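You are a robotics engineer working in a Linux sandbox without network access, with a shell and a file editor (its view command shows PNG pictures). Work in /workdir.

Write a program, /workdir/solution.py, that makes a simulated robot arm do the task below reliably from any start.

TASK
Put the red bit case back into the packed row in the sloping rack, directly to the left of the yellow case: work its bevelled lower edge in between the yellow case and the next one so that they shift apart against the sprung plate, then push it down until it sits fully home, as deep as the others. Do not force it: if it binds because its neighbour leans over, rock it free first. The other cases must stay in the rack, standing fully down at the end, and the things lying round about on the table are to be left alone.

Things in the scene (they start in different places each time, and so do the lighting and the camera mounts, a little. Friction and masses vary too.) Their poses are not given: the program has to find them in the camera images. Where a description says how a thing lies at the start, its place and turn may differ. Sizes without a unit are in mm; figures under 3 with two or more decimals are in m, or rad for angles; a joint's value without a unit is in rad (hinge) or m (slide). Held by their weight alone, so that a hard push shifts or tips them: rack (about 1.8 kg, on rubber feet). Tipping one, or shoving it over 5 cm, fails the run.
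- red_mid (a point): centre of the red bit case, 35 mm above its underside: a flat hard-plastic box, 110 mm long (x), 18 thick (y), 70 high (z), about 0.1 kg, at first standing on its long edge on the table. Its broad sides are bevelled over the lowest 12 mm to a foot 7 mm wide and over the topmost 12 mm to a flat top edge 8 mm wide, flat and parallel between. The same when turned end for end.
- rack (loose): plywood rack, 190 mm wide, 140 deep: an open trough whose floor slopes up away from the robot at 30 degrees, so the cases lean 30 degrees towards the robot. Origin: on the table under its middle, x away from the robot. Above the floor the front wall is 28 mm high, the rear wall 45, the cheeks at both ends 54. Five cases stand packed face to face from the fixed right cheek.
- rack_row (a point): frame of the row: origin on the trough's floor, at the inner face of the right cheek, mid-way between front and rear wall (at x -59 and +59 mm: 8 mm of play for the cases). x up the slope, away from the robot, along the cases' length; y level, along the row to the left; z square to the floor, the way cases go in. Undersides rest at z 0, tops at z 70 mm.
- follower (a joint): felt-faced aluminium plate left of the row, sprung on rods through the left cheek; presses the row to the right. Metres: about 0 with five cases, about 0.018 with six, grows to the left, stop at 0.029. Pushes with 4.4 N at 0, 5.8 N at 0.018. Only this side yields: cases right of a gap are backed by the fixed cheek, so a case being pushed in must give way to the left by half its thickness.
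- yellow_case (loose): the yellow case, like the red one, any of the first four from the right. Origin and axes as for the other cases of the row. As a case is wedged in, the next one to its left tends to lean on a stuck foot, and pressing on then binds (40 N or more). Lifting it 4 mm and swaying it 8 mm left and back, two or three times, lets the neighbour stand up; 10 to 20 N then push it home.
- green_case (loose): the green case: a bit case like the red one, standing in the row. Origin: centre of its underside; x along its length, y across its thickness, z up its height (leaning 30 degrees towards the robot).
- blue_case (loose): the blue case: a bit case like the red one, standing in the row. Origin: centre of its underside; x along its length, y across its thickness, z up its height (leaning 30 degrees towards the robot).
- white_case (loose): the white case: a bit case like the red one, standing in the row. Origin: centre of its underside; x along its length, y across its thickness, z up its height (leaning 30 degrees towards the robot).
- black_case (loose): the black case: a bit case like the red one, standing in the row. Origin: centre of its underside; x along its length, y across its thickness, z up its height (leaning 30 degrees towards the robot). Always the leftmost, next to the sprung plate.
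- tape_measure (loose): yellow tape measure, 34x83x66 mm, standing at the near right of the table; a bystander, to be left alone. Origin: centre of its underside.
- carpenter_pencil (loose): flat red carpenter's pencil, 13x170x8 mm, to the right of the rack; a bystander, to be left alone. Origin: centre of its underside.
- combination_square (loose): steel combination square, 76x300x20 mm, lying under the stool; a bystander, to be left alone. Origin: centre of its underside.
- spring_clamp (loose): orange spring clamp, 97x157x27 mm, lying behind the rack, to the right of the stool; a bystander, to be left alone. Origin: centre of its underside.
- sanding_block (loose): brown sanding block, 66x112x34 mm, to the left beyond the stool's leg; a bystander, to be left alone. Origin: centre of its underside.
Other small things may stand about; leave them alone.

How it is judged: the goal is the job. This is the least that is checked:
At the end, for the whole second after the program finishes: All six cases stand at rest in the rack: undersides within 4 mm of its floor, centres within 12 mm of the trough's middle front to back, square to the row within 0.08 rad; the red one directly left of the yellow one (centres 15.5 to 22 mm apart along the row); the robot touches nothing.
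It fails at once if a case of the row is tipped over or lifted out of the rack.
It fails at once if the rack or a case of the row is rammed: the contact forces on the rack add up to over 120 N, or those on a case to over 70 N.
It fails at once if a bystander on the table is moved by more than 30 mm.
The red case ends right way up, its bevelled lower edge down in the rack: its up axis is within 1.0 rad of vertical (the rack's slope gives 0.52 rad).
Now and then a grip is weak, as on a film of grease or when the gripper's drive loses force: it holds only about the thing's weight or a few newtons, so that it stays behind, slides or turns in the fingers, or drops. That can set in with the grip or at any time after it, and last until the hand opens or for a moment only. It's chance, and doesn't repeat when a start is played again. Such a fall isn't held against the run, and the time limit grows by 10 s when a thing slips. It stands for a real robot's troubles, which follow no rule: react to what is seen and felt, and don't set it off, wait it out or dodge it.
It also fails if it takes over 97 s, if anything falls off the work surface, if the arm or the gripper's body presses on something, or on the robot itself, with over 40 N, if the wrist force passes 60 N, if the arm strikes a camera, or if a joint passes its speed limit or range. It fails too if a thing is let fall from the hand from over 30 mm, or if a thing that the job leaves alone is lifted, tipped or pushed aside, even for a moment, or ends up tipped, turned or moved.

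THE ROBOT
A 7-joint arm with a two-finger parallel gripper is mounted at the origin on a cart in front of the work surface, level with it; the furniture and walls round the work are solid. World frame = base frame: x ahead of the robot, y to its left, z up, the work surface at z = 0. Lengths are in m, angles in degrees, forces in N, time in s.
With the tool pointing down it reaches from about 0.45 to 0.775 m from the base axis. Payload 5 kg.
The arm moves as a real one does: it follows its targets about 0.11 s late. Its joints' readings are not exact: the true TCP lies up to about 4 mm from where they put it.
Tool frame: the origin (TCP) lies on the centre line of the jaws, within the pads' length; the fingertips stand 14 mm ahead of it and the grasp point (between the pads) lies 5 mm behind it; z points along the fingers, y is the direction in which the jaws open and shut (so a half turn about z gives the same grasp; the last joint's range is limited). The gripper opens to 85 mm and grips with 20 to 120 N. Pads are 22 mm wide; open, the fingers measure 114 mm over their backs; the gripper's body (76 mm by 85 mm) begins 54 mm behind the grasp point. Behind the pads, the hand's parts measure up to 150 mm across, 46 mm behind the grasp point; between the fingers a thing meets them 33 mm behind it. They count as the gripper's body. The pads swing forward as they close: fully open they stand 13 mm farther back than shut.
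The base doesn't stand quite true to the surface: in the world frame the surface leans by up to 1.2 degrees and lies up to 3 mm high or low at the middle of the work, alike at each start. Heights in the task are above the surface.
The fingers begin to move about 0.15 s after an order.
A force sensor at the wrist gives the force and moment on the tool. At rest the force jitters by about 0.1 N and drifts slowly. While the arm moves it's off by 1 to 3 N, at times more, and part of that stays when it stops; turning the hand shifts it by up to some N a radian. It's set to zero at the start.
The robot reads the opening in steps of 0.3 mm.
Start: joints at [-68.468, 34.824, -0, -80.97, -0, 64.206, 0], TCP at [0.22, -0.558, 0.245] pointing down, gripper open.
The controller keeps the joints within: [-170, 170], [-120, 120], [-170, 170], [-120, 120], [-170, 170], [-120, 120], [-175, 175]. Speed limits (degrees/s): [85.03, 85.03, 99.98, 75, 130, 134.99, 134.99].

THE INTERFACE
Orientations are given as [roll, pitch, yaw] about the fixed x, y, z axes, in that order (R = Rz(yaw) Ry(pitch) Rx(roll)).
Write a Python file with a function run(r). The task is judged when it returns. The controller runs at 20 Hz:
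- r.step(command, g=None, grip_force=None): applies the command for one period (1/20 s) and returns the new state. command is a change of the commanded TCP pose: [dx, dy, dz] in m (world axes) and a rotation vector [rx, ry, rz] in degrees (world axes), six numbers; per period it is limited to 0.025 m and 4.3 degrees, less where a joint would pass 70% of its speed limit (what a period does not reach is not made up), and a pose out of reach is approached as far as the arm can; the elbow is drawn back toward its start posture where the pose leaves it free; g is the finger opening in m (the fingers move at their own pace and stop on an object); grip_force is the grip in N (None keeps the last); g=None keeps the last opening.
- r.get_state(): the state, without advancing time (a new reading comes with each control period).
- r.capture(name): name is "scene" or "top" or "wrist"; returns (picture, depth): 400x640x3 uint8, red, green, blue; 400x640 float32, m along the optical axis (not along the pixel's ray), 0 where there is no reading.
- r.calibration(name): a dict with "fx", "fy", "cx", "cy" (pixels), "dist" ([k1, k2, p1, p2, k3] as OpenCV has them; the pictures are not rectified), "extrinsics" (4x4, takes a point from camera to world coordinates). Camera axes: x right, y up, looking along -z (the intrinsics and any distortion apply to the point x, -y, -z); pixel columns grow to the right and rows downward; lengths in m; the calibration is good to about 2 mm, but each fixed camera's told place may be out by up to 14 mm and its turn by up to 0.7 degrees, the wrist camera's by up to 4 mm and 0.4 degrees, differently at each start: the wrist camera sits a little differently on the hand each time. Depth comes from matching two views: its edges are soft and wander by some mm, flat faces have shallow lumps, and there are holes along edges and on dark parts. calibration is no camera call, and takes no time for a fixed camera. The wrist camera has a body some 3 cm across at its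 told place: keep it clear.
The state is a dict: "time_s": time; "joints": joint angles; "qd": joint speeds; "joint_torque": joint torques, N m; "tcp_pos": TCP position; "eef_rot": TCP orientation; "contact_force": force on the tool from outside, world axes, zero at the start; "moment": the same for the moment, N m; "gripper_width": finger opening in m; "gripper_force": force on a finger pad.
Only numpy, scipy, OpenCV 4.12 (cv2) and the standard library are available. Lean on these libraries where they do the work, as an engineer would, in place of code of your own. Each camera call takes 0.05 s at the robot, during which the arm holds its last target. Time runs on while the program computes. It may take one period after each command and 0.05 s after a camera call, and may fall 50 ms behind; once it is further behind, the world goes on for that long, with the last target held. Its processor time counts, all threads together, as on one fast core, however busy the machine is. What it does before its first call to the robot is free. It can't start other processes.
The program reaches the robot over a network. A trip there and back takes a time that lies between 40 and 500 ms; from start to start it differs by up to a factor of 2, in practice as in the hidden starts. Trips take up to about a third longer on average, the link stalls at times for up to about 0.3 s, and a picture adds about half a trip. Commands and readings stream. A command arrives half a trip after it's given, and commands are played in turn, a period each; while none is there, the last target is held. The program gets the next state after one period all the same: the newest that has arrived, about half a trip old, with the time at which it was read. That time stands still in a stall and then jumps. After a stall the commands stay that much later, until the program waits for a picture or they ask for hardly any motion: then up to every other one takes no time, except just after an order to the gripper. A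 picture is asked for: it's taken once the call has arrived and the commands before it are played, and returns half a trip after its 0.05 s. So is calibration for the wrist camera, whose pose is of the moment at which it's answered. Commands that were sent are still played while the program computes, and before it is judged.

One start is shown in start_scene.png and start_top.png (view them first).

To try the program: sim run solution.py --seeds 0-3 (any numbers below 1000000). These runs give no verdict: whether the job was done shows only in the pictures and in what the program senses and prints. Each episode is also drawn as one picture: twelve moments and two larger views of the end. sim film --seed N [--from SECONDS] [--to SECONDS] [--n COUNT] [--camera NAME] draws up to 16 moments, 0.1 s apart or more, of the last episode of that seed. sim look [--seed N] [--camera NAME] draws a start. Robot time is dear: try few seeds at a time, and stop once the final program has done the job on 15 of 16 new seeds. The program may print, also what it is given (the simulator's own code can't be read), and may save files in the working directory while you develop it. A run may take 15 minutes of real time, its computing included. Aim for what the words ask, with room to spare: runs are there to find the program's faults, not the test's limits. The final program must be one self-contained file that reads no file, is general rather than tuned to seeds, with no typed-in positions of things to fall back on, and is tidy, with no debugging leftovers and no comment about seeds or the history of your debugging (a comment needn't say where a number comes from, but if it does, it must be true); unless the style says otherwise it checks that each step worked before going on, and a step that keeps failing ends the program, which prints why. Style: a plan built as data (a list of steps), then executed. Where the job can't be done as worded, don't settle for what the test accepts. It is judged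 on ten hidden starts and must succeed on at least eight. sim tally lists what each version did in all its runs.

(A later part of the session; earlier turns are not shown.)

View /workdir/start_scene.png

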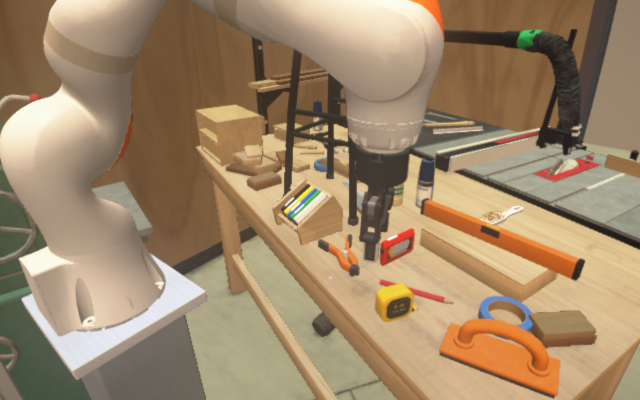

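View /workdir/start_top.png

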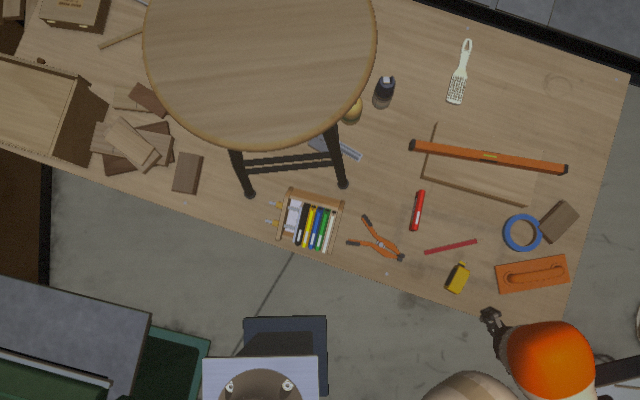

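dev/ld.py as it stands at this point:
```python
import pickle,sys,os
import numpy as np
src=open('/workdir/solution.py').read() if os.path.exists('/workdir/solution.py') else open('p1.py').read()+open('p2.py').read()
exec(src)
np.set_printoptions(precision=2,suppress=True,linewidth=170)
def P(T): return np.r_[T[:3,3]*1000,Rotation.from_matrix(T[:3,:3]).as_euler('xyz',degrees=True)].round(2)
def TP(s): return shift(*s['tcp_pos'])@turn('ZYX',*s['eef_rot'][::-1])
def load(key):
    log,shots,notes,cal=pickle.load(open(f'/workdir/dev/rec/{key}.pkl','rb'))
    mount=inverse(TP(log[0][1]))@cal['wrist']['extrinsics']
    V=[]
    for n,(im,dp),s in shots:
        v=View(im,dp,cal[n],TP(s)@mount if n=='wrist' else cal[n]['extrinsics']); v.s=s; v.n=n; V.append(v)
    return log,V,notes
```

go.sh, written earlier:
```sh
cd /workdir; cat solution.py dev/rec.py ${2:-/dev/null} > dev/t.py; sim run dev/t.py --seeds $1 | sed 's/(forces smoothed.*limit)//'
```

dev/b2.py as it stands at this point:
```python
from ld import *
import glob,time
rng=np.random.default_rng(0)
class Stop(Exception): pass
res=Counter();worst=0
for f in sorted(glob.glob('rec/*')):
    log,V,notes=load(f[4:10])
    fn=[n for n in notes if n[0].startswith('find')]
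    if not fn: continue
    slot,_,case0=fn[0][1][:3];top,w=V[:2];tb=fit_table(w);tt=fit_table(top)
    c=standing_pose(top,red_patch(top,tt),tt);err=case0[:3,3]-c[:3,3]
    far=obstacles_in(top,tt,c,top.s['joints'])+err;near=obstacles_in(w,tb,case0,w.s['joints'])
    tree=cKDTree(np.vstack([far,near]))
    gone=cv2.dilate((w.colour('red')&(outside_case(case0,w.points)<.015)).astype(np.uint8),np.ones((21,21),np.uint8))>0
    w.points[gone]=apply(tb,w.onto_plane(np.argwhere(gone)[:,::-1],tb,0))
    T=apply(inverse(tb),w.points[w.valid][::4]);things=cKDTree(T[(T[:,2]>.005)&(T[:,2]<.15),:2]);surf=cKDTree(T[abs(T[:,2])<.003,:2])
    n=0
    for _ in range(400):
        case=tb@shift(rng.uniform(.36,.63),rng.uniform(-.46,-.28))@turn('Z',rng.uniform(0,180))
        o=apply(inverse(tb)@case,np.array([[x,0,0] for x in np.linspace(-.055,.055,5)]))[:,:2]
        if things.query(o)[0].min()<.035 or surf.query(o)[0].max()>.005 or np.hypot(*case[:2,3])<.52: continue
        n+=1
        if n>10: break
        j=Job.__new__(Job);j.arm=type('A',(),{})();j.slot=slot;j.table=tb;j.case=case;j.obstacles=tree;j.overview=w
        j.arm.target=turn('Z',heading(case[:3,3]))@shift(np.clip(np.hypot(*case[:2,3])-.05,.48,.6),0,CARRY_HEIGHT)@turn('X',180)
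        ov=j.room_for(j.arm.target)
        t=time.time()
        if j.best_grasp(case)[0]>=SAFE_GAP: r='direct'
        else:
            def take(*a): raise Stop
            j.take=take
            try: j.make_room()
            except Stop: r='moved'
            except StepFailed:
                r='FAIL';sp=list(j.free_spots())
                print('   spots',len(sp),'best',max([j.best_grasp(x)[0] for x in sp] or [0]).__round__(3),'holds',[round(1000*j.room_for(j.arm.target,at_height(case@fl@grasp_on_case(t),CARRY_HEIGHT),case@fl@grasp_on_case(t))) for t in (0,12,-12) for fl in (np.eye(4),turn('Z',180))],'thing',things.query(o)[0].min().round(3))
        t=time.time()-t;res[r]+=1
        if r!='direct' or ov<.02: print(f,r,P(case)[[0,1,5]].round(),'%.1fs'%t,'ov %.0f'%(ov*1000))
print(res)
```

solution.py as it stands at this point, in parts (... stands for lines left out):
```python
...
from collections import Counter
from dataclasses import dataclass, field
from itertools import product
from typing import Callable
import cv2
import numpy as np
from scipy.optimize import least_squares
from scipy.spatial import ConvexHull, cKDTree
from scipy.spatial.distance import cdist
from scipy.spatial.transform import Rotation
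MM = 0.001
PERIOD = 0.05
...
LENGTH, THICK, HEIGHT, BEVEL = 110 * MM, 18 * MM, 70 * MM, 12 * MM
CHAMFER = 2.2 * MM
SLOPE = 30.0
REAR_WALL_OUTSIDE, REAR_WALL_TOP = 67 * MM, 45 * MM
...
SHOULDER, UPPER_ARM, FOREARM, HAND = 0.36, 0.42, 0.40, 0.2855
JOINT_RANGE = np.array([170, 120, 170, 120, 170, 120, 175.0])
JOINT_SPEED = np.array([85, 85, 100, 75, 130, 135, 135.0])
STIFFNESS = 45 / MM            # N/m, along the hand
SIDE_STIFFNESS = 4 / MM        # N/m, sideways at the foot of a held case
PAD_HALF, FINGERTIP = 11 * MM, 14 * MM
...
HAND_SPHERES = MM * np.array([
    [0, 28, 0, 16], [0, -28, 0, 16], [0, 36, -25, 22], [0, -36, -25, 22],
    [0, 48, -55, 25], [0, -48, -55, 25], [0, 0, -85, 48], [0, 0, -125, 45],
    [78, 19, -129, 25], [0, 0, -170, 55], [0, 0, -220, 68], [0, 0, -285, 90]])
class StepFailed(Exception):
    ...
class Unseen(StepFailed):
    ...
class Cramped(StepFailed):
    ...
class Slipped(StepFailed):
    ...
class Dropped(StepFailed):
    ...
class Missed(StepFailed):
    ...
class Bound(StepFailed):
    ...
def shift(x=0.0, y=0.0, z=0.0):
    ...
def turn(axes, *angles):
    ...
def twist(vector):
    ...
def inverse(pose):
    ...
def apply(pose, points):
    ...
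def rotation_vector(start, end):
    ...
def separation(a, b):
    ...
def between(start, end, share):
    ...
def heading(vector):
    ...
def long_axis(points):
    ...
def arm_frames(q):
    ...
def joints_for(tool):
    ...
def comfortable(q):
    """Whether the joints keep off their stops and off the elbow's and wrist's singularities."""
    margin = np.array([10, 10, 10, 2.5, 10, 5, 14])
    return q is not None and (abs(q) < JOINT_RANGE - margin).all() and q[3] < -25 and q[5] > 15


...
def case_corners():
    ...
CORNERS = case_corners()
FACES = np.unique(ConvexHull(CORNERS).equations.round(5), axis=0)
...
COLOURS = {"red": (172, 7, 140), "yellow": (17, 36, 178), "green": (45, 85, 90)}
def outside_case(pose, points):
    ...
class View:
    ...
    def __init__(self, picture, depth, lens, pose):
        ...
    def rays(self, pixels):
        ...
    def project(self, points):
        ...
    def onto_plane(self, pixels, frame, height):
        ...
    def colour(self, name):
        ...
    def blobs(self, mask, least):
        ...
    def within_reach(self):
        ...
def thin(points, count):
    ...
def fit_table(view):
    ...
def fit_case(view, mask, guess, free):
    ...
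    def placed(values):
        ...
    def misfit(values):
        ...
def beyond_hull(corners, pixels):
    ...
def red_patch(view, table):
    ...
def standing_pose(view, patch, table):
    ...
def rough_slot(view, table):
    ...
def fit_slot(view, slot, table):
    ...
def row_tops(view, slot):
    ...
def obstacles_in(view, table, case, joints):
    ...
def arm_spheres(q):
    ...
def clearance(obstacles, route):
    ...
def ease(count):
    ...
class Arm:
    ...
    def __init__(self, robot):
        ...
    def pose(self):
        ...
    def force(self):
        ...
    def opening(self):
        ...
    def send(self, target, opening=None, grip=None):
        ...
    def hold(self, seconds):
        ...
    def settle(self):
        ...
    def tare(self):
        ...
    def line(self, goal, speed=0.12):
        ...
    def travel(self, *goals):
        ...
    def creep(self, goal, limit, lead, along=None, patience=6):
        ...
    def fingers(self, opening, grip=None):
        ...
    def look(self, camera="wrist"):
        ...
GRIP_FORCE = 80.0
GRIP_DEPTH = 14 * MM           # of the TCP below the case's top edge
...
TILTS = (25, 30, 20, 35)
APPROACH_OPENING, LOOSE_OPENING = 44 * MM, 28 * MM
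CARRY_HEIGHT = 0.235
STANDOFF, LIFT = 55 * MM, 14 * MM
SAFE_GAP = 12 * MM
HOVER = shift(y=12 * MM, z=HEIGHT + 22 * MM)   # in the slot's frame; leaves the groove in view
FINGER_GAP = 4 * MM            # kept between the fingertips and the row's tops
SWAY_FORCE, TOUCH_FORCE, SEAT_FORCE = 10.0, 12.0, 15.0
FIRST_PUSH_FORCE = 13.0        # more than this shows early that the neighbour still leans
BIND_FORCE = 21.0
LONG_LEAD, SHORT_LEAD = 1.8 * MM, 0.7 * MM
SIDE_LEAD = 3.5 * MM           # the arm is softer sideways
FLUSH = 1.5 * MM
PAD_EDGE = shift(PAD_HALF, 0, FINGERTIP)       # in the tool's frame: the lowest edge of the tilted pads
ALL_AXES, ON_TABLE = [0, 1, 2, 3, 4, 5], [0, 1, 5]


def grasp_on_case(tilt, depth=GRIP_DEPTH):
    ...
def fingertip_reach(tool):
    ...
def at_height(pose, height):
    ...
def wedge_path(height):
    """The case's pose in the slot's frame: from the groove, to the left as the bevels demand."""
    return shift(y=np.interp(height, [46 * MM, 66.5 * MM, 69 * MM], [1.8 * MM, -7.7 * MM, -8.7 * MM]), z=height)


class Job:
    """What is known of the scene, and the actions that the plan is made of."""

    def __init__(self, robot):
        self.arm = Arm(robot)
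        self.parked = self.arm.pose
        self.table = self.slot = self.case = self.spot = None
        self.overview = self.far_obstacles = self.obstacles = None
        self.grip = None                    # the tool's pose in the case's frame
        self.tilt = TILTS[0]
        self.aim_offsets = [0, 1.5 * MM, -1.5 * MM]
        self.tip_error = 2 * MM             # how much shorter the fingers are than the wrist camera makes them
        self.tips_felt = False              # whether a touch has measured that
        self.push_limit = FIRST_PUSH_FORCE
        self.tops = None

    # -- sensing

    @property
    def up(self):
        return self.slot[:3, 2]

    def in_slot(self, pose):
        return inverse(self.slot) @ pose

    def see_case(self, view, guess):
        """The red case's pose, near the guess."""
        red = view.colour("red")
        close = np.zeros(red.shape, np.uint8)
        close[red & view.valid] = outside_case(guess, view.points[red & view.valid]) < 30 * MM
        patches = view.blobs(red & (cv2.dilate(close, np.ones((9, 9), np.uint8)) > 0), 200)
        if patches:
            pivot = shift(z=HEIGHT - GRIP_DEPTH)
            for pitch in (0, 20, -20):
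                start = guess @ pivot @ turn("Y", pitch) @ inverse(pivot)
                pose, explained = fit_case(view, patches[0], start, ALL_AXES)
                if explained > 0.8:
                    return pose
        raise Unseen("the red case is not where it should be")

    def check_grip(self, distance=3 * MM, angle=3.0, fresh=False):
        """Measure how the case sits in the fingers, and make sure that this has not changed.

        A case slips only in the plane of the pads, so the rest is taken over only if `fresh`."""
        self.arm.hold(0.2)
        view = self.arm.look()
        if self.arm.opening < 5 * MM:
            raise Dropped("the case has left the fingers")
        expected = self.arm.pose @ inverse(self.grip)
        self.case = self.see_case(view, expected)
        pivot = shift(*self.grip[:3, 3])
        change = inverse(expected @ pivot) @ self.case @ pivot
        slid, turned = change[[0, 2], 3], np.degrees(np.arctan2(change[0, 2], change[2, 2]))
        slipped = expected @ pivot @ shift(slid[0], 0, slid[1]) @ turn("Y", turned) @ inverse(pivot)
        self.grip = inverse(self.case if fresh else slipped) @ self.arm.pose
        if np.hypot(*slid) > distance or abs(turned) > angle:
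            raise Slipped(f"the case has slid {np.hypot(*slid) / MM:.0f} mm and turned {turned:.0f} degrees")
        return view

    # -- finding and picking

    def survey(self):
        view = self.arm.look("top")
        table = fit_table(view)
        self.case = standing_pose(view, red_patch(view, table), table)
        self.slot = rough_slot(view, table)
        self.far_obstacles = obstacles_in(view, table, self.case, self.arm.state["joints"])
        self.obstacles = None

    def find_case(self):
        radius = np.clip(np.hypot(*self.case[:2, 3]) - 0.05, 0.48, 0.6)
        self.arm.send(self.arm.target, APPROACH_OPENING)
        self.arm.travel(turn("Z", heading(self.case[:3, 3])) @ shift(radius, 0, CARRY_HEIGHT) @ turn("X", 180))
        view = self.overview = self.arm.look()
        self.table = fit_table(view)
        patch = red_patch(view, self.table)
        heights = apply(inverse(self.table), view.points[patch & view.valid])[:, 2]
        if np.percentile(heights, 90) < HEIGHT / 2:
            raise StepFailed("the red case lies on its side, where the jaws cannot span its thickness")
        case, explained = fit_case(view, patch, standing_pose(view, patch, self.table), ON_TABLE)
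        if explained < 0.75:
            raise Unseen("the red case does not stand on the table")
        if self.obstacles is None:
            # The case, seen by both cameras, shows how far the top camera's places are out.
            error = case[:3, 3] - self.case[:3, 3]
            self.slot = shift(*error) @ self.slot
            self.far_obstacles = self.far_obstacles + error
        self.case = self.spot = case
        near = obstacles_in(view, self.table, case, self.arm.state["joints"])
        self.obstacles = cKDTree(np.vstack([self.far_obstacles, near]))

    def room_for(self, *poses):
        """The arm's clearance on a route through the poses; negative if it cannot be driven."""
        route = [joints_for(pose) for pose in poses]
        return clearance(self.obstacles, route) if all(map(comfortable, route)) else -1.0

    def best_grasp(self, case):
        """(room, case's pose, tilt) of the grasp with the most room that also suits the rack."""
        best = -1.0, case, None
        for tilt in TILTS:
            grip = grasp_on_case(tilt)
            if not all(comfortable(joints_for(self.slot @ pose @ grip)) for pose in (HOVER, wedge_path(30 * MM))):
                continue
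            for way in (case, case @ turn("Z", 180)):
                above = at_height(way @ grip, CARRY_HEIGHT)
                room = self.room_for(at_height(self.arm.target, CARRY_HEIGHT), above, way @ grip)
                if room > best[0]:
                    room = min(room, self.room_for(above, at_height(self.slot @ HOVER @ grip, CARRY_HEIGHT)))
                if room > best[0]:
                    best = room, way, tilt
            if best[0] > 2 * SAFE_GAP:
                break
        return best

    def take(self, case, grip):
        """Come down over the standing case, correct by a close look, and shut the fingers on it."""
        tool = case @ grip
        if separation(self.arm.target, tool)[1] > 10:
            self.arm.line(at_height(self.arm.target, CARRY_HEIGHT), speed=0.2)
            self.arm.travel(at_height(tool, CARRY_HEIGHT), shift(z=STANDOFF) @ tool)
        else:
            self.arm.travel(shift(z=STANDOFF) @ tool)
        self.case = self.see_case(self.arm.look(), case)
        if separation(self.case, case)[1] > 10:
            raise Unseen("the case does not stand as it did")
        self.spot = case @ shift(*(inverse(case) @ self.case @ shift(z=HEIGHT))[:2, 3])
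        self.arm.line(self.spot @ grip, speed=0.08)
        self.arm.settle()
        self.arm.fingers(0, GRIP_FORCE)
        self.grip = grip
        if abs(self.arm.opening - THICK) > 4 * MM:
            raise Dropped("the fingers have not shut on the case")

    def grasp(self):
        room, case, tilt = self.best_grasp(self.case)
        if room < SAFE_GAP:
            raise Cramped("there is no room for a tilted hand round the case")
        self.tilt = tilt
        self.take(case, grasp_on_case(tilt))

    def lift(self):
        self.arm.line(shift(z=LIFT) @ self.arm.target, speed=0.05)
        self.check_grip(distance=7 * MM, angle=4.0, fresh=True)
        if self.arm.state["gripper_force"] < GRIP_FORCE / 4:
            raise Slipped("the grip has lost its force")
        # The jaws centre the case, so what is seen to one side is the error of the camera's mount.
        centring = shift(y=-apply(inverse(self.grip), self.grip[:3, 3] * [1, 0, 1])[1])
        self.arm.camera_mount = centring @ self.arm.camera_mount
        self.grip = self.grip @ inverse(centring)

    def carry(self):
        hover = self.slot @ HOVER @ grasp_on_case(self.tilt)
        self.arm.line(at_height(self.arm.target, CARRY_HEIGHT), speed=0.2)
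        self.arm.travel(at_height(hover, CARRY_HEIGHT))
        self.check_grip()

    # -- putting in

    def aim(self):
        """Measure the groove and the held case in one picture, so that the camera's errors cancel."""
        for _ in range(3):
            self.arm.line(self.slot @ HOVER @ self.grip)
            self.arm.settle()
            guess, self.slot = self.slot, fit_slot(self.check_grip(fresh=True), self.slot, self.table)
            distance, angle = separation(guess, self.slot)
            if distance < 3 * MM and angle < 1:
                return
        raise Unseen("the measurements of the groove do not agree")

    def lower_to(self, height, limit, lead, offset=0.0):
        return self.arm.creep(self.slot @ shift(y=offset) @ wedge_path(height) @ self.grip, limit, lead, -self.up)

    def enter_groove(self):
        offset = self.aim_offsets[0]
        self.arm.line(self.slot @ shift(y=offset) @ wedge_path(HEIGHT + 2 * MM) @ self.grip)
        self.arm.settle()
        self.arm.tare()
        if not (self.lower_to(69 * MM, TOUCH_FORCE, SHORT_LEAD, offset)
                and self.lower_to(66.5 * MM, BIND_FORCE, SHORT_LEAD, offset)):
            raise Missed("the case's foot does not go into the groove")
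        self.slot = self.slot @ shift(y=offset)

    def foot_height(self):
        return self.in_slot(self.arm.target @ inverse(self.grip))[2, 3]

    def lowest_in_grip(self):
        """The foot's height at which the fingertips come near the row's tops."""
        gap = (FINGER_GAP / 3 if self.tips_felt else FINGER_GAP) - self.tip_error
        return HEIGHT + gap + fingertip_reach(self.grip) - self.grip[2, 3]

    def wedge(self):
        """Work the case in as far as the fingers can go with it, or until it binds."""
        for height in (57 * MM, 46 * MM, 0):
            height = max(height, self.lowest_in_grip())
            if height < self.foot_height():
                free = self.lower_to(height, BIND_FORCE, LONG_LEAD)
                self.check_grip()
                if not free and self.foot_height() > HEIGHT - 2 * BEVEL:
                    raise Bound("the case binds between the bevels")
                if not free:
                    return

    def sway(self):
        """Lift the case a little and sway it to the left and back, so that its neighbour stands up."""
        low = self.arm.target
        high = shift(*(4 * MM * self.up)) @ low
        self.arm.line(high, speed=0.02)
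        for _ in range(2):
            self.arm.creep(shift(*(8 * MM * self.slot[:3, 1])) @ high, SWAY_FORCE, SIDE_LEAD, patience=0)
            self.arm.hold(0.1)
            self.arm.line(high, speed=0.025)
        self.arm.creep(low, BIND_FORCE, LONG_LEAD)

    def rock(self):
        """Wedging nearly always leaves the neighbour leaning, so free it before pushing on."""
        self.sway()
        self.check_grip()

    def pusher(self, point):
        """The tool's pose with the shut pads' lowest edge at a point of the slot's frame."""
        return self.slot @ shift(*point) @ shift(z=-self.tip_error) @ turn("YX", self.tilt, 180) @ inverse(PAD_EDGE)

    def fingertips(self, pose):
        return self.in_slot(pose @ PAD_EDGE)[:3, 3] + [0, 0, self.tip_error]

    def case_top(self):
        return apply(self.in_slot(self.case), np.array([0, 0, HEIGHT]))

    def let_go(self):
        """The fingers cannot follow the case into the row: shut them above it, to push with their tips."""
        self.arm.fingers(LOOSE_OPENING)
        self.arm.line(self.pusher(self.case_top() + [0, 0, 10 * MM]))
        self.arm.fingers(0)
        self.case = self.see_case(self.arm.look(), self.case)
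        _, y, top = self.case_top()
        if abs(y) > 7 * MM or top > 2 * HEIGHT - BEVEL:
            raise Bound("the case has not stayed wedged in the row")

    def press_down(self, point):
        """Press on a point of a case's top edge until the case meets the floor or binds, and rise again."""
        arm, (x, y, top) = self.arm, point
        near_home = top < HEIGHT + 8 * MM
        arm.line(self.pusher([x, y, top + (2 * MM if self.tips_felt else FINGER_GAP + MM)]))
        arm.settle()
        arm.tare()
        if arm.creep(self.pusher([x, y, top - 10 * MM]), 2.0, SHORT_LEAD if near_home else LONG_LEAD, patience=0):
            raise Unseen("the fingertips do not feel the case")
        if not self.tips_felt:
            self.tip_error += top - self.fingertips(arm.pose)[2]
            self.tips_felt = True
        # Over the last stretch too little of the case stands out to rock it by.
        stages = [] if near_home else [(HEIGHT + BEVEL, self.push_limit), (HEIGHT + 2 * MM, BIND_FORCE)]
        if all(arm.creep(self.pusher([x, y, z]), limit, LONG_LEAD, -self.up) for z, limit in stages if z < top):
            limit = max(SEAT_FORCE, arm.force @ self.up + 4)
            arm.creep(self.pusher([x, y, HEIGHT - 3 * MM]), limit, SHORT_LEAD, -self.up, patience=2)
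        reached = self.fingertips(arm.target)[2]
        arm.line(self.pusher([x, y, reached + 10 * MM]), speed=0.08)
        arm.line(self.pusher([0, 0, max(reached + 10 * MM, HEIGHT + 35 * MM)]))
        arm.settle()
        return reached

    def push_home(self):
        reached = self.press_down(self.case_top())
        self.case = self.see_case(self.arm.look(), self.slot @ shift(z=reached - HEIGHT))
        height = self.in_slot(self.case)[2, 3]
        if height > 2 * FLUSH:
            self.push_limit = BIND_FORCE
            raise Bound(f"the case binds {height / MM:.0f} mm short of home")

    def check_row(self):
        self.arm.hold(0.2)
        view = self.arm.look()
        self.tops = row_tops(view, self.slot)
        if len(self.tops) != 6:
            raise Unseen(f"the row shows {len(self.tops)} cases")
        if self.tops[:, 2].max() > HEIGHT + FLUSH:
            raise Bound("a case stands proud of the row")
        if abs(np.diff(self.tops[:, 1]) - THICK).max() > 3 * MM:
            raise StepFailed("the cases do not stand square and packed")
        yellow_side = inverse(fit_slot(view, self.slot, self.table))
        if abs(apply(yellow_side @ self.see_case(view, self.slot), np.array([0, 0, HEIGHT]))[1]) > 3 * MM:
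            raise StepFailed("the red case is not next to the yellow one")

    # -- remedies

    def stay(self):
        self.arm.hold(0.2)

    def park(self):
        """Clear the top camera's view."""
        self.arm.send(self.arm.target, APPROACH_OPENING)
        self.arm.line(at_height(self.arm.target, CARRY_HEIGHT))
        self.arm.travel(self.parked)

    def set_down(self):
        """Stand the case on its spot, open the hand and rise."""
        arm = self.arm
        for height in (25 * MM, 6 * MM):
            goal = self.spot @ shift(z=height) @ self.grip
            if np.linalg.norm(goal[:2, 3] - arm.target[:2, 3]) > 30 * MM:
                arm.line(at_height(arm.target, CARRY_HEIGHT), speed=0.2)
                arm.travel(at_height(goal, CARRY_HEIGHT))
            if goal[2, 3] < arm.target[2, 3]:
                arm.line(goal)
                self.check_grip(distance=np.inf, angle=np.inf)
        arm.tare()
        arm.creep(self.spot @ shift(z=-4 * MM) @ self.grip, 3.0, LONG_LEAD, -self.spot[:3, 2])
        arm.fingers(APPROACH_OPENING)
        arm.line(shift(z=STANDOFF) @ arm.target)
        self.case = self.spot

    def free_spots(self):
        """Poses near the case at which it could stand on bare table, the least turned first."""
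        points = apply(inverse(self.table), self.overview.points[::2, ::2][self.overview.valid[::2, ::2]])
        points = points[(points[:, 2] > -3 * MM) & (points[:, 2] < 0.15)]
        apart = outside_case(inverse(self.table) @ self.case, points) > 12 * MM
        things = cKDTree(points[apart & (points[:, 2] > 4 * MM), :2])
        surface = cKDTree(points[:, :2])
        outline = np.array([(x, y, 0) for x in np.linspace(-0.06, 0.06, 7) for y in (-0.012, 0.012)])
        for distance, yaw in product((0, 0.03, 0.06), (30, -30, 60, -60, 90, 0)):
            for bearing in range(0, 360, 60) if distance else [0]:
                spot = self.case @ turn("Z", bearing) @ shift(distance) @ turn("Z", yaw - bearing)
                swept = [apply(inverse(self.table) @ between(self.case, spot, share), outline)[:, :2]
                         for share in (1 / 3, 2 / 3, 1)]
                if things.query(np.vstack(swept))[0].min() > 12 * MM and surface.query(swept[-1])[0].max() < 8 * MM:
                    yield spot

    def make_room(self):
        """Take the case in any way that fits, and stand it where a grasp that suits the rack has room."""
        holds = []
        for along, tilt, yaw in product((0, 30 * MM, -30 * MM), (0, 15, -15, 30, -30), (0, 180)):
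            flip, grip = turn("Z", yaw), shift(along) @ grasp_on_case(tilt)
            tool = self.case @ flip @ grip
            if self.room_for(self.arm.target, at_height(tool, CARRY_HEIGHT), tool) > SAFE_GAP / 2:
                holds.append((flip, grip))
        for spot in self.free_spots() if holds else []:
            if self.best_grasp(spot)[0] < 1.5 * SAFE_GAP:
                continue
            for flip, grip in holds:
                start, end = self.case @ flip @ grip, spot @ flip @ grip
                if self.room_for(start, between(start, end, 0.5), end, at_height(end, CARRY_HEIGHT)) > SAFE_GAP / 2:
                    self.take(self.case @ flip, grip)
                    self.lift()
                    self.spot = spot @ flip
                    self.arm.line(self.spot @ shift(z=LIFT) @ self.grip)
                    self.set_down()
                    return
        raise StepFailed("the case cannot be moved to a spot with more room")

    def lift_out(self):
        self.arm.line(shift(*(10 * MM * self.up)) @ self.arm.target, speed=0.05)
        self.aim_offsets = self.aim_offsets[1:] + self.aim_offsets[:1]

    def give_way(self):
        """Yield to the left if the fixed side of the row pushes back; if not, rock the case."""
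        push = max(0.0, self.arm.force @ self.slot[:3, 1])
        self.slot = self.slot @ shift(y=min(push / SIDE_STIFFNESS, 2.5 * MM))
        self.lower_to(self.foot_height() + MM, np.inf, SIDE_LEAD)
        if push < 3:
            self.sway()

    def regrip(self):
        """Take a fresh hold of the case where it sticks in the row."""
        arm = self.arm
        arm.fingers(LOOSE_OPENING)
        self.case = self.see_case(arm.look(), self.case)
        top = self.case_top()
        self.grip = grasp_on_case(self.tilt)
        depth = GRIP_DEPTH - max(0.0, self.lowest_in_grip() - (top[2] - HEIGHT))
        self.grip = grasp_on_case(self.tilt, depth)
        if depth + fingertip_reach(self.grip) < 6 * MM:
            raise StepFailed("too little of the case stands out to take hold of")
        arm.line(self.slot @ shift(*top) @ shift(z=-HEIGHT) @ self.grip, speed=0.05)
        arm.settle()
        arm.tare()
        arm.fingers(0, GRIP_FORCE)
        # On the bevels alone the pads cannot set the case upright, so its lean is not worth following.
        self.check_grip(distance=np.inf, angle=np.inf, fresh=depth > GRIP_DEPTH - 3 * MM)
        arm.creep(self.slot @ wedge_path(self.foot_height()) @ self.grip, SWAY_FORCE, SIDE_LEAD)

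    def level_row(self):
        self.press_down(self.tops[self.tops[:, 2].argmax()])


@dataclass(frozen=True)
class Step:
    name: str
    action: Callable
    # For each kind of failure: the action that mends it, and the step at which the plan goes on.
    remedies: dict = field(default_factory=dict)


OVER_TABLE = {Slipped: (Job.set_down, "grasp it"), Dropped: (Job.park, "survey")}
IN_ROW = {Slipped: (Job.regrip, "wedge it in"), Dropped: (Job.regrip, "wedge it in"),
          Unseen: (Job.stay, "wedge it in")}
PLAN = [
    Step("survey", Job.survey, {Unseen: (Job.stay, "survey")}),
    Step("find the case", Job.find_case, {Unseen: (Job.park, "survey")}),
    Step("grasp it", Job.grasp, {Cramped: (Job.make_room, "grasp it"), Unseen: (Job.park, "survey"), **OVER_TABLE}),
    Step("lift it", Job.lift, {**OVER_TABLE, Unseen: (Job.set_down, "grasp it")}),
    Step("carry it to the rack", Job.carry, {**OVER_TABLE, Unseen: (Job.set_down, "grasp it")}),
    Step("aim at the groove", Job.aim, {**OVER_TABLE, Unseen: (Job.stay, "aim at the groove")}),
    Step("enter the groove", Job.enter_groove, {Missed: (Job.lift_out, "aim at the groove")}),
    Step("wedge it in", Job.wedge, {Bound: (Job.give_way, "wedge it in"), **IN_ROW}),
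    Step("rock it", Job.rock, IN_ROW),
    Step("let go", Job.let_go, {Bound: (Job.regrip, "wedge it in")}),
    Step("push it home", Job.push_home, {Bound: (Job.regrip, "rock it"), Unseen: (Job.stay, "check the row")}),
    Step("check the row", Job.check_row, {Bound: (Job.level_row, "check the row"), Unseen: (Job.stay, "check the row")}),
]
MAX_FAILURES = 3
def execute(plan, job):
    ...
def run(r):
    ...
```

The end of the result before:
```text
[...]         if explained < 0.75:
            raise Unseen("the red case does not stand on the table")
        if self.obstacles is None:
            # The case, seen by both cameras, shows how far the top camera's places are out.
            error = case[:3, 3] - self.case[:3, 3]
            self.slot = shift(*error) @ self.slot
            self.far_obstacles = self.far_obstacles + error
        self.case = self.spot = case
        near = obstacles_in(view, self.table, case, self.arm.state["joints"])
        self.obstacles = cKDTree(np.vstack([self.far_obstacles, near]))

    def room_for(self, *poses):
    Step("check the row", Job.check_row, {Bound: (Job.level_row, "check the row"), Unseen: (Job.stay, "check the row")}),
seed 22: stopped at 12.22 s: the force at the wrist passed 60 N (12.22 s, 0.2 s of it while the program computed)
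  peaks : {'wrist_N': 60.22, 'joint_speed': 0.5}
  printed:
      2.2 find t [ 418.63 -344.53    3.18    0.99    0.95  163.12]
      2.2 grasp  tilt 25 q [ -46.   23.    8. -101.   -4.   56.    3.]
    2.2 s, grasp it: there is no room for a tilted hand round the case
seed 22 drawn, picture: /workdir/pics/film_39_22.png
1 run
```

```bash
cd /workdir; sim film --seed 22 --from 6 --to 12.2 --n 16 --camera wrist; ls -la dev/rec/119440.pkl
```

View /workdir/pics/film_39_22.png

```text
picture: /workdir/pics/part_0_22.png
-rw-r--r-- 1 agent agent 47626571 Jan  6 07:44 dev/rec/119440.pkl
```

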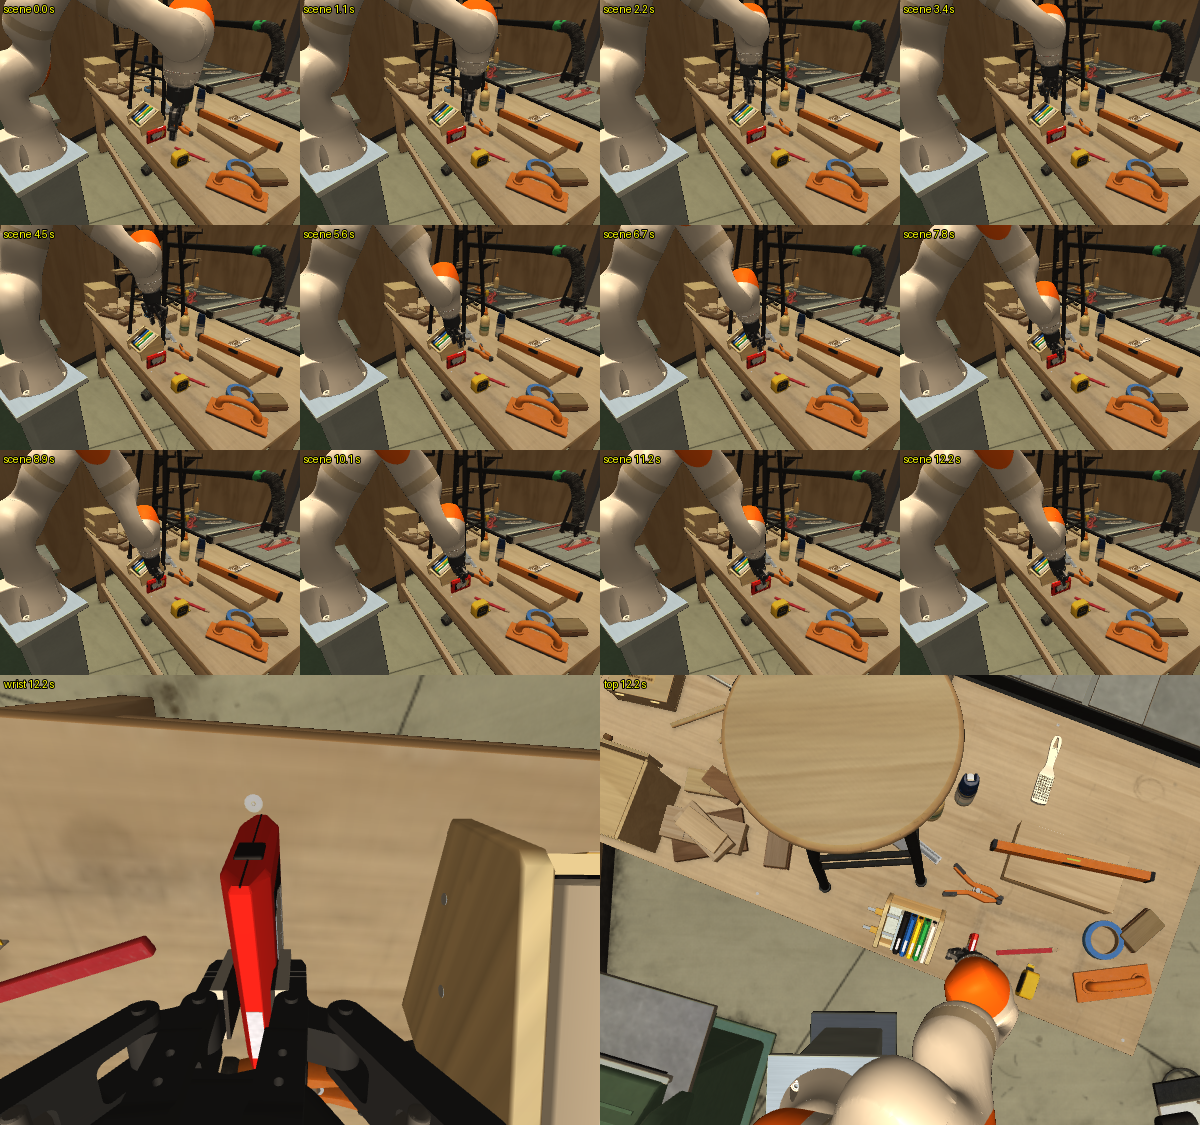

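```bash
cd /workdir; python3 - <<'E'
s=open('solution.py').read()
def rep(a,b,n=1):
    global s
    assert s.count(a)==n,(a,s.count(a)); s=s.replace(a,b)
rep("LONG_LEAD, SHORT_LEAD = 1.8 * MM, 0.7 * MM\n","LONG_LEAD = 1.6 * MM           # where the case slides or the row yields\nSHORT_LEAD = 0.6 * MM          # where a rigid stop may come\n")
rep("for height in (25 * MM, 6 * MM):","for height in (25 * MM, 4 * MM):")
rep("self.grip, 3.0, LONG_LEAD, -self.spot[:3, 2])","self.grip, 3.0, SHORT_LEAD, -self.spot[:3, 2], patience=0)")
rep('''        if arm.creep(self.pusher([x, y, top - 10 * MM]), 2.0, SHORT_LEAD if near_home else LONG_LEAD, patience=0):''','''        lead = SHORT_LEAD if near_home or self.tips_felt else 2 * SHORT_LEAD
        if arm.creep(self.pusher([x, y, top - 10 * MM]), 2.0, lead, patience=0):''')
rep('''        for height in (57 * MM, 46 * MM, 0):
            height = max(height, self.lowest_in_grip())
            if height < self.foot_height():
                free = self.lower_to(height, BIND_FORCE, LONG_LEAD)
                self.check_grip()
                if not free and self.foot_height() > HEIGHT - 2 * BEVEL:
                    raise Bound("the case binds between the bevels")
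                if not free:
                    return
''','''        lowest = self.lowest_in_grip()
        for height, lead in ((57 * MM, LONG_LEAD), (46 * MM, LONG_LEAD), (lowest + 2 * MM, LONG_LEAD),
                             (lowest, SHORT_LEAD)):
            if lowest <= height < self.foot_height():
                free = self.lower_to(height, BIND_FORCE, lead)
                self.check_grip()
                if not free and self.foot_height() > HEIGHT - 2 * BEVEL:
                    raise Bound("the case binds between the bevels")
                if not free:
                    return
''')
rep('''        arm.line(self.slot @ shift(*top) @ shift(z=-HEIGHT) @ self.grip, speed=0.05)
        arm.settle()
        arm.tare()
''','''        case = self.slot @ shift(*top) @ shift(z=-HEIGHT)
        arm.line(case @ shift(z=2 * MM) @ self.grip, speed=0.08)
        arm.settle()
        arm.tare()
        arm.creep(case @ self.grip, 5.0, SHORT_LEAD, patience=0)
''')
rep('''    Step("check the row", Job.check_row, {Bound: (Job.level_row, "check the row"), Unseen: (Job.stay, "check the row")}),''','''    Step("check the row", Job.check_row,
         {Bound: (Job.level_row, "check the row"), Unseen: (Job.stay, "check the row")}),''')
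rep('''        if self.obstacles is None:
            # The case, seen by both cameras, shows how far the top camera's places are out.
            error = case[:3, 3] - self.case[:3, 3]
            self.slot = shift(*error) @ self.slot
            self.far_obstacles = self.far_obstacles + error
''','''        # The case, seen by both cameras, shows how far the top camera's places are out.
        error = case[:3, 3] - self.case[:3, 3]
        self.slot = shift(*error) @ self.slot
''')
rep("np.vstack([self.far_obstacles, near])","np.vstack([self.far_obstacles + error, near])")
rep('''self.arm.state["joints"])
        self.obstacles = None
''','''self.arm.state["joints"])
''')
open('solution.py','w').write(s)
E
bash dev/go.sh 22
```

```text
seed 22: ran (75.19 s, 0.56 s of it while the program computed)
  peaks : {'wrist_N': 25.32, 'joint_speed': 0.5}
  printed:
      2.2 find t [ 418.59 -344.6     3.24    0.98    0.91  163.07]
      2.2 grasp  tilt 25 q [ -46.   23.    8. -101.   -4.   56.    3.]
    2.2 s, grasp it: there is no room for a tilted hand round the case
      18.9 grasp  tilt 30 q [ -72.   46.   28. -116.   21.   -4.  120.]
      20.0 lift i [  0.37  -0.    56.36 179.83  30.69   0.12]
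      24.6 carry  [  0.37  -0.    56.34 179.83  30.63   0.12]
      27.0 aim at [ 493.28 -218.91   46.26   -1.14  -30.91  -16.74]
      30.8 enter  [-0.3 12.  92.1  0.2  0.1  0.5] Fz 4 Fy -4..1
      40.6 wedge  [-0.2  1.2 33.4  0.   0.  -0.4] Fz 14 Fy -10..-4
      45.3 rock i [-0.1  1.2 33.3 -0.1 -0.  -0.1] Fz 13 Fy -10..-4
      47.4 let go [-0.4  0.6 33.6 -0.7  0.5 -0.2] Fz 7 Fy -7..1
      53.5 push i [-0.8  0.2 23.9 -0.8  0.1 -0. ] Fz 14 Fy -1..0
    53.5 s, push it home: the case binds 24 mm short of home
      61.8 rock i [ 0.   0.  23.5 -1.4 -0.2 -0.2] Fz 6 Fy -7..-2
      63.4 let go [-0.2  0.1 23.7 -0.8  0.2  0. ] Fz 3 Fy -7..0
      73.3 push i [-0.3  1.2 -0.1  1.1  0.1 -0.1] Fz 25 Fy -3..0
      73.7 check  [[-53.1, -35.3, -17.8, 0.0, 17.5, 34.9], [70.1, 70.1, 70.1, 70.3, 70.5, 70.2]] tip 2.6
    The red case is home, left of the yellow one.
    rec 119440
seed 22 drawn, picture: /workdir/pics/film_40_22.png
1 run
```

```bash
cd /workdir; sim run solution.py --seeds 100-107 | sed 's/(forces smoothed.*limit)//'
```

```text
seed 100: ran (74.27 s, 0.47 s of it while the program computed)
  peaks : {'wrist_N': 22.28, 'joint_speed': 0.59}
  printed:
    11.9 s, carry it to the rack: the case has slid 4 mm and turned 3 degrees
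    54.0 s, push it home: the case binds 22 mm short of home
    The red case is home, left of the yellow one.
seed 101: ran (62.98 s, 0.33 s of it while the program computed)
  peaks : {'wrist_N': 26.16, 'joint_speed': 0.57}
  printed:
    40.8 s, push it home: the case binds 25 mm short of home
    The red case is home, left of the yellow one.
seed 102: ran (44.37 s, 0.42 s of it while the program computed)
  peaks : {'wrist_N': 19.23, 'joint_speed': 0.57}
  printed:
    The red case is home, left of the yellow one.
seed 103: ran (58.93 s, 0.36 s of it while the program computed)
  peaks : {'wrist_N': 24.93, 'joint_speed': 0.58}
  printed:
    37.8 s, push it home: the case binds 23 mm short of home
    The red case is home, left of the yellow one.
seed 104: ran (67.48 s, 0.33 s of it while the program computed)
  peaks : {'wrist_N': 27.08, 'joint_speed': 0.42}
  printed:
    44.9 s, push it home: the case binds 23 mm short of home
    The red case is home, left of the yellow one.
seed 105: ran (62.21 s, 0.39 s of it while the program computed)
  peaks : {'wrist_N': 23.76, 'joint_speed': 0.42}
  printed:
    39.9 s, push it home: the case binds 23 mm short of home
    The red case is home, left of the yellow one.
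seed 106: ran (57.84 s, 0.3 s of it while the program computed)
  peaks : {'wrist_N': 22.11, 'joint_speed': 0.42}
  printed:
    38.0 s, push it home: the case binds 21 mm short of home
    The red case is home, left of the yellow one.
seed 107: ran (3.9 s, 0.19 s of it while the program computed)
  peaks : {'wrist_N': 2.09, 'joint_speed': 0.28}
  printed:
    2.4 s, grasp it: there is no room for a tilted hand round the case
    2.4 s, grasp it: the case cannot be moved to a spot with more room
    Giving up at 'grasp it'.
seed 100 drawn, picture: /workdir/pics/film_48_100.png
seed 101 drawn, picture: /workdir/pics/film_48_101.png
seed 102 drawn, picture: /workdir/pics/film_48_102.png
seed 103 drawn, picture: /workdir/pics/film_48_103.png
seed 104 drawn, picture: /workdir/pics/film_48_104.png
seed 105 drawn, picture: /workdir/pics/film_48_105.png
seed 106 drawn, picture: /workdir/pics/film_48_106.png
seed 107 drawn, picture: /workdir/pics/film_48_107.png
8 run
```

```bash
cd /workdir; bash dev/go.sh 107 | tail -4
```

View /workdir/pics/film_48_107.png

```text
    Giving up at 'grasp it'.
    rec 177414
seed 107 drawn, picture: /workdir/pics/film_49_107.png
1 run
```

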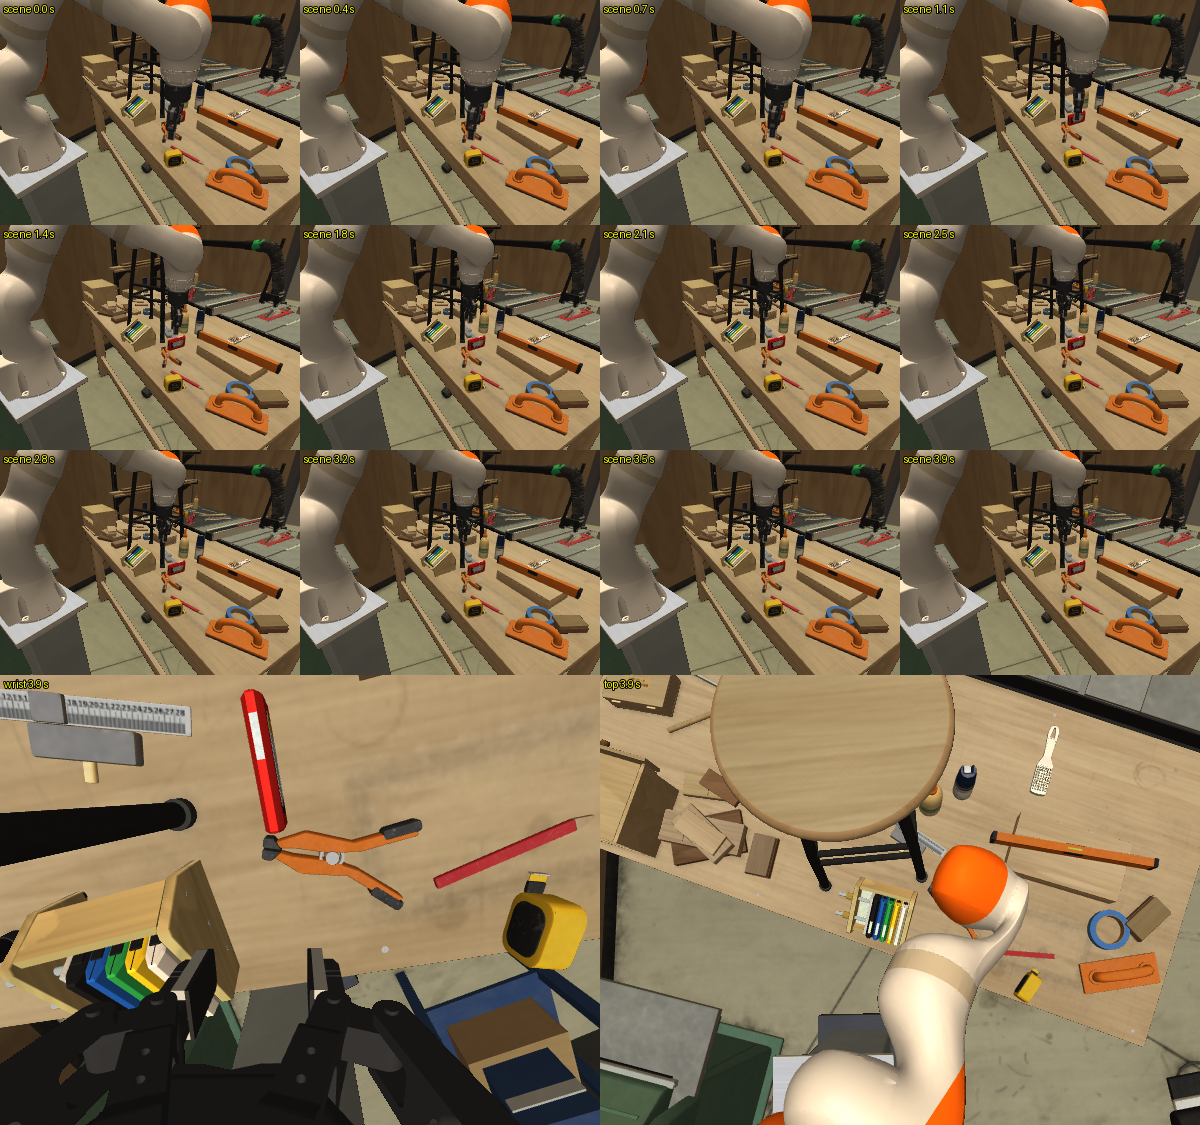

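```bash
cd /workdir/dev; cat > b3.py <<'E'
from ld import *
log,V,notes=load(sys.argv[1])
slot,_,case=[n for n in notes if n[0].startswith('find')][0][1][:3];top,w=V[:2];tb=fit_table(w);tt=fit_table(top)
c=standing_pose(top,red_patch(top,tt),tt);err=case[:3,3]-c[:3,3]
far=obstacles_in(top,tt,c,top.s['joints'])+err;near=obstacles_in(w,tb,case,w.s['joints'])
j=Job.__new__(Job);j.arm=type('A',(),{})();j.slot=slot;j.table=tb;j.case=case;j.obstacles=cKDTree(np.vstack([far,near]));j.overview=w;j.arm.target=TP(w.s)
print(P(case),P(slot),err)
for t in (0,15,20,25,30,35):
  for y in (0,180):
    g=case@turn('Z',y)@grasp_on_case(t);q=joints_for(g);a=at_height(g,CARRY_HEIGHT)
    if q is None: print(t,y,None);continue
    S=arm_spheres(q);d,i=j.obstacles.query(S[:,:3]);k=(d-S[:,3]).argmin()
    qs=joints_for(slot@wedge_path(.03)@grasp_on_case(t))
    print(t,y,q.round(),None if joints_for(a) is None else joints_for(a).round(),'%.0f'%(1000*j.room_for(j.arm.target,a,g)),k,'%.0f'%((d-S[:,3])[k]*1000),(j.obstacles.data[i[k]]*1000).round(),comfortable(qs))
sp=list(j.free_spots());print(len(sp),[round(j.best_grasp(x)[0]*1000) for x in sp])
E
python3 b3.py 177414
```

```text
[ 606.81 -348.89    5.29    0.65    1.14  158.14] [ 522.15 -159.34   43.18   -1.55  -30.86  -14.69] [0.   0.01 0.  ]
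0 0 [-30.  60.   0. -65.  -1.  54. 173.] [-30.  48.   0. -60.  -1.  71. 172.] -1000 4 30 [ 622. -249.  103.] False
0 180 [-30.  60.   0. -65.  -1.  54.  -7.] [-30.  48.   0. -60.  -1.  71.  -8.] 30 5 30 [ 622. -249.  103.] False
15 0 [-31.  53.   0. -82.   4.  30. 168.] [-31.  39.   0. -78.   2.  47. 170.] -1000 4 26 [ 622. -249.  103.] False
15 180 [-29.  71.   0. -42.  -2.  81.  -6.] [-29.  61.   0. -35.  -2.  97.  -7.] 35 5 36 [ 628. -247.  120.] False
20 0 [-31.  51.   0. -87.   7.  21. 165.] [-31.  36.   0. -83.   4.  40. 168.] -1000 4 25 [ 617. -247.  104.] True
20 180 [-29.  77.   0. -31.  -3.  91.  -6.] [-29.  68.   0. -23.  -3. 107.  -7.] -1000 8 34 [ 705. -434.  106.] True
25 0 [-31.  50.   0. -91.  16.  13. 156.] [-31.  34.   0. -88.   7.  32. 165.] -1000 4 24 [ 617. -248.  101.] True
25 180 [-29.  86.   0. -14.  -3. 104.  -7.] None -1000 8 24 [ 705. -434.  106.] True
30 0 [-32.  50.   0. -95.  45.   6. 127.] [-32.  33.   0. -93.  11.  24. 161.] -1000 4 24 [ 618. -249.   98.] True
30 180 None
35 0 [-32.  50.   0. -98. 125.   7.  46.] [-32.  32.   0. -97.  20.  16. 152.] -1000 4 24 [ 618. -249.   98.] True
35 180 None
1 [-35]
```

```bash
cd /workdir/dev; python3 - <<'E'
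from ld import *
import glob
for f in sorted(glob.glob('rec/*')):
    log=pickle.load(open(f,'rb'))[0][:500:3]
    a=np.array([np.r_[s['joints'][[6,3]],joints_for(TP(s))[[6,5]]] for _,s in log])
    if abs(a[:,2]).max()>85: print(f,'real q7 %.0f model q7 %.0f  min model q6 %.0f'%(abs(a[:,0]).max(),abs(a[:,2]).max(),a[:,3].min()))
E
cd ..; python3 - <<'E'
s=open('solution.py').read()
def rep(a,b,n=1):
    global s
    assert s.count(a)==n,(a,s.count(a)); s=s.replace(a,b)
rep('''        radius = np.clip(np.hypot(*self.case[:2, 3]) - 0.05, 0.48, 0.6)
        self.arm.send(self.arm.target, APPROACH_OPENING)
        self.arm.travel(turn("Z", heading(self.case[:3, 3])) @ shift(radius, 0, CARRY_HEIGHT) @ turn("X", 180))
''','''        """Look down on the case, from nearer the robot if something is in the way."""
        self.obstacles = cKDTree(self.far_obstacles)
        radii = np.clip(np.hypot(*self.case[:2, 3]) - np.array([0.05, 0.08, 0.11]), 0.48, 0.7)
        lookouts = [turn("Z", heading(self.case[:3, 3])) @ shift(x, 0, CARRY_HEIGHT) @ turn("X", 180) for x in radii]
        self.arm.send(self.arm.target, APPROACH_OPENING)
        self.arm.travel(max(lookouts, key=lambda pose: min(self.room_for(pose), 3 * SAFE_GAP)))
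''')
rep("2.5, 10, 5, 14])","2.5, 10, 5, 12])")
rep("q[3] < -25","q[3] < -20")
rep("product((0, 0.03, 0.06), (30","product((0, 0.03, 0.06, 0.09), (30")
open('solution.py','w').write(s)
E
cd dev; python3 b3.py 177414 | tail -9; sed -i 's/-.05,.48,.6)/-.05,.48,.7)/; s/rng.uniform(.36,.63)/rng.uniform(.36,.65)/; s/n>10/n>20/' b2.py; OMP_NUM_THREADS=1 python3 b2.py | grep -B1 -e FAIL
```

```text
rec/021705.pkl real q7 151 model q7 151  min model q6 26
rec/089779.pkl real q7 98 model q7 95  min model q6 26
rec/119440.pkl real q7 147 model q7 147  min model q6 15
rec/134097.pkl real q7 92 model q7 87  min model q6 34
rec/291756.pkl real q7 98 model q7 93  min model q6 35
rec/302723.pkl real q7 136 model q7 133  min model q6 21
rec/519626.pkl real q7 101 model q7 97  min model q6 33
rec/588142.pkl real q7 94 model q7 85  min model q6 26
rec/627925.pkl real q7 105 model q7 98  min model q6 28
rec/840022.pkl real q7 125 model q7 119  min model q6 21
rec/855345.pkl real q7 102 model q7 96  min model q6 31
20 0 [-31.  51.   0. -87.   7.  21. 165.] [-31.  36.   0. -83.   4.  40. 168.] -1000 4 25 [ 617. -247.  104.] True
20 180 [-29.  77.   0. -31.  -3.  91.  -6.] [-29.  68.   0. -23.  -3. 107.  -7.] 34 8 34 [ 705. -434.  106.] True
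25 0 [-31.  50.   0. -91.  16.  13. 156.] [-31.  34.   0. -88.   7.  32. 165.] -1000 4 24 [ 617. -248.  101.] True
25 180 [-29.  86.   0. -14.  -3. 104.  -7.] None -1000 8 24 [ 705. -434.  106.] True
30 0 [-32.  50.   0. -95.  45.   6. 127.] [-32.  33.   0. -93.  11.  24. 161.] -1000 4 24 [ 618. -249.   98.] True
30 180 None
35 0 [-32.  50.   0. -98. 125.   7.  46.] [-32.  32.   0. -97.  20.  16. 152.] -1000 4 24 [ 618. -249.   98.] True
35 180 None
1 [-8]
   spots 5 best 0.024 holds [-13, -13, -13, -14, -14, -13] thing 0.035
rec/106633.pkl FAIL [ 551. -364.   75.] 0.4s ov 90
   spots 28 best 0.071 holds [-1000, -24, -22, -24, -1000, -22] thing 0.036
rec/119440.pkl FAIL [ 462. -329.  159.] 0.9s ov 95
--
   spots 8 best 0.017 holds [-1000, -17, -1000, -21, -1000, -9] thing 0.037
rec/185781.pkl FAIL [ 595. -296.  164.] 0.7s ov 22
--
   spots 39 best 0.086 holds [-1000, -7, -1000, -8, -1000, -5] thing 0.043
rec/234302.pkl FAIL [ 434. -312.  148.] 1.0s ov 111
--
   spots 34 best 0.063 holds [-1000, -12, -1000, -10, -1000, -11] thing 0.048
rec/373453.pkl FAIL [ 462. -362.  153.] 0.7s ov 100
--
   spots 11 best 0.027 holds [-1, -1, -2, -1, -1, -2] thing 0.057
rec/519626.pkl FAIL [ 628. -453.   59.] 0.3s ov 118
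--
   spots 42 best 0.06 holds [-1000, -16, -1000, -15, -1000, -16] thing 0.051
rec/837371.pkl FAIL [ 454. -367.  147.] 0.9s ov 98
--
rec/855345.pkl moved [ 460. -308.  170.] 0.1s ov 114
Counter({'direct': 379, 'moved': 49, 'FAIL': 7})
```

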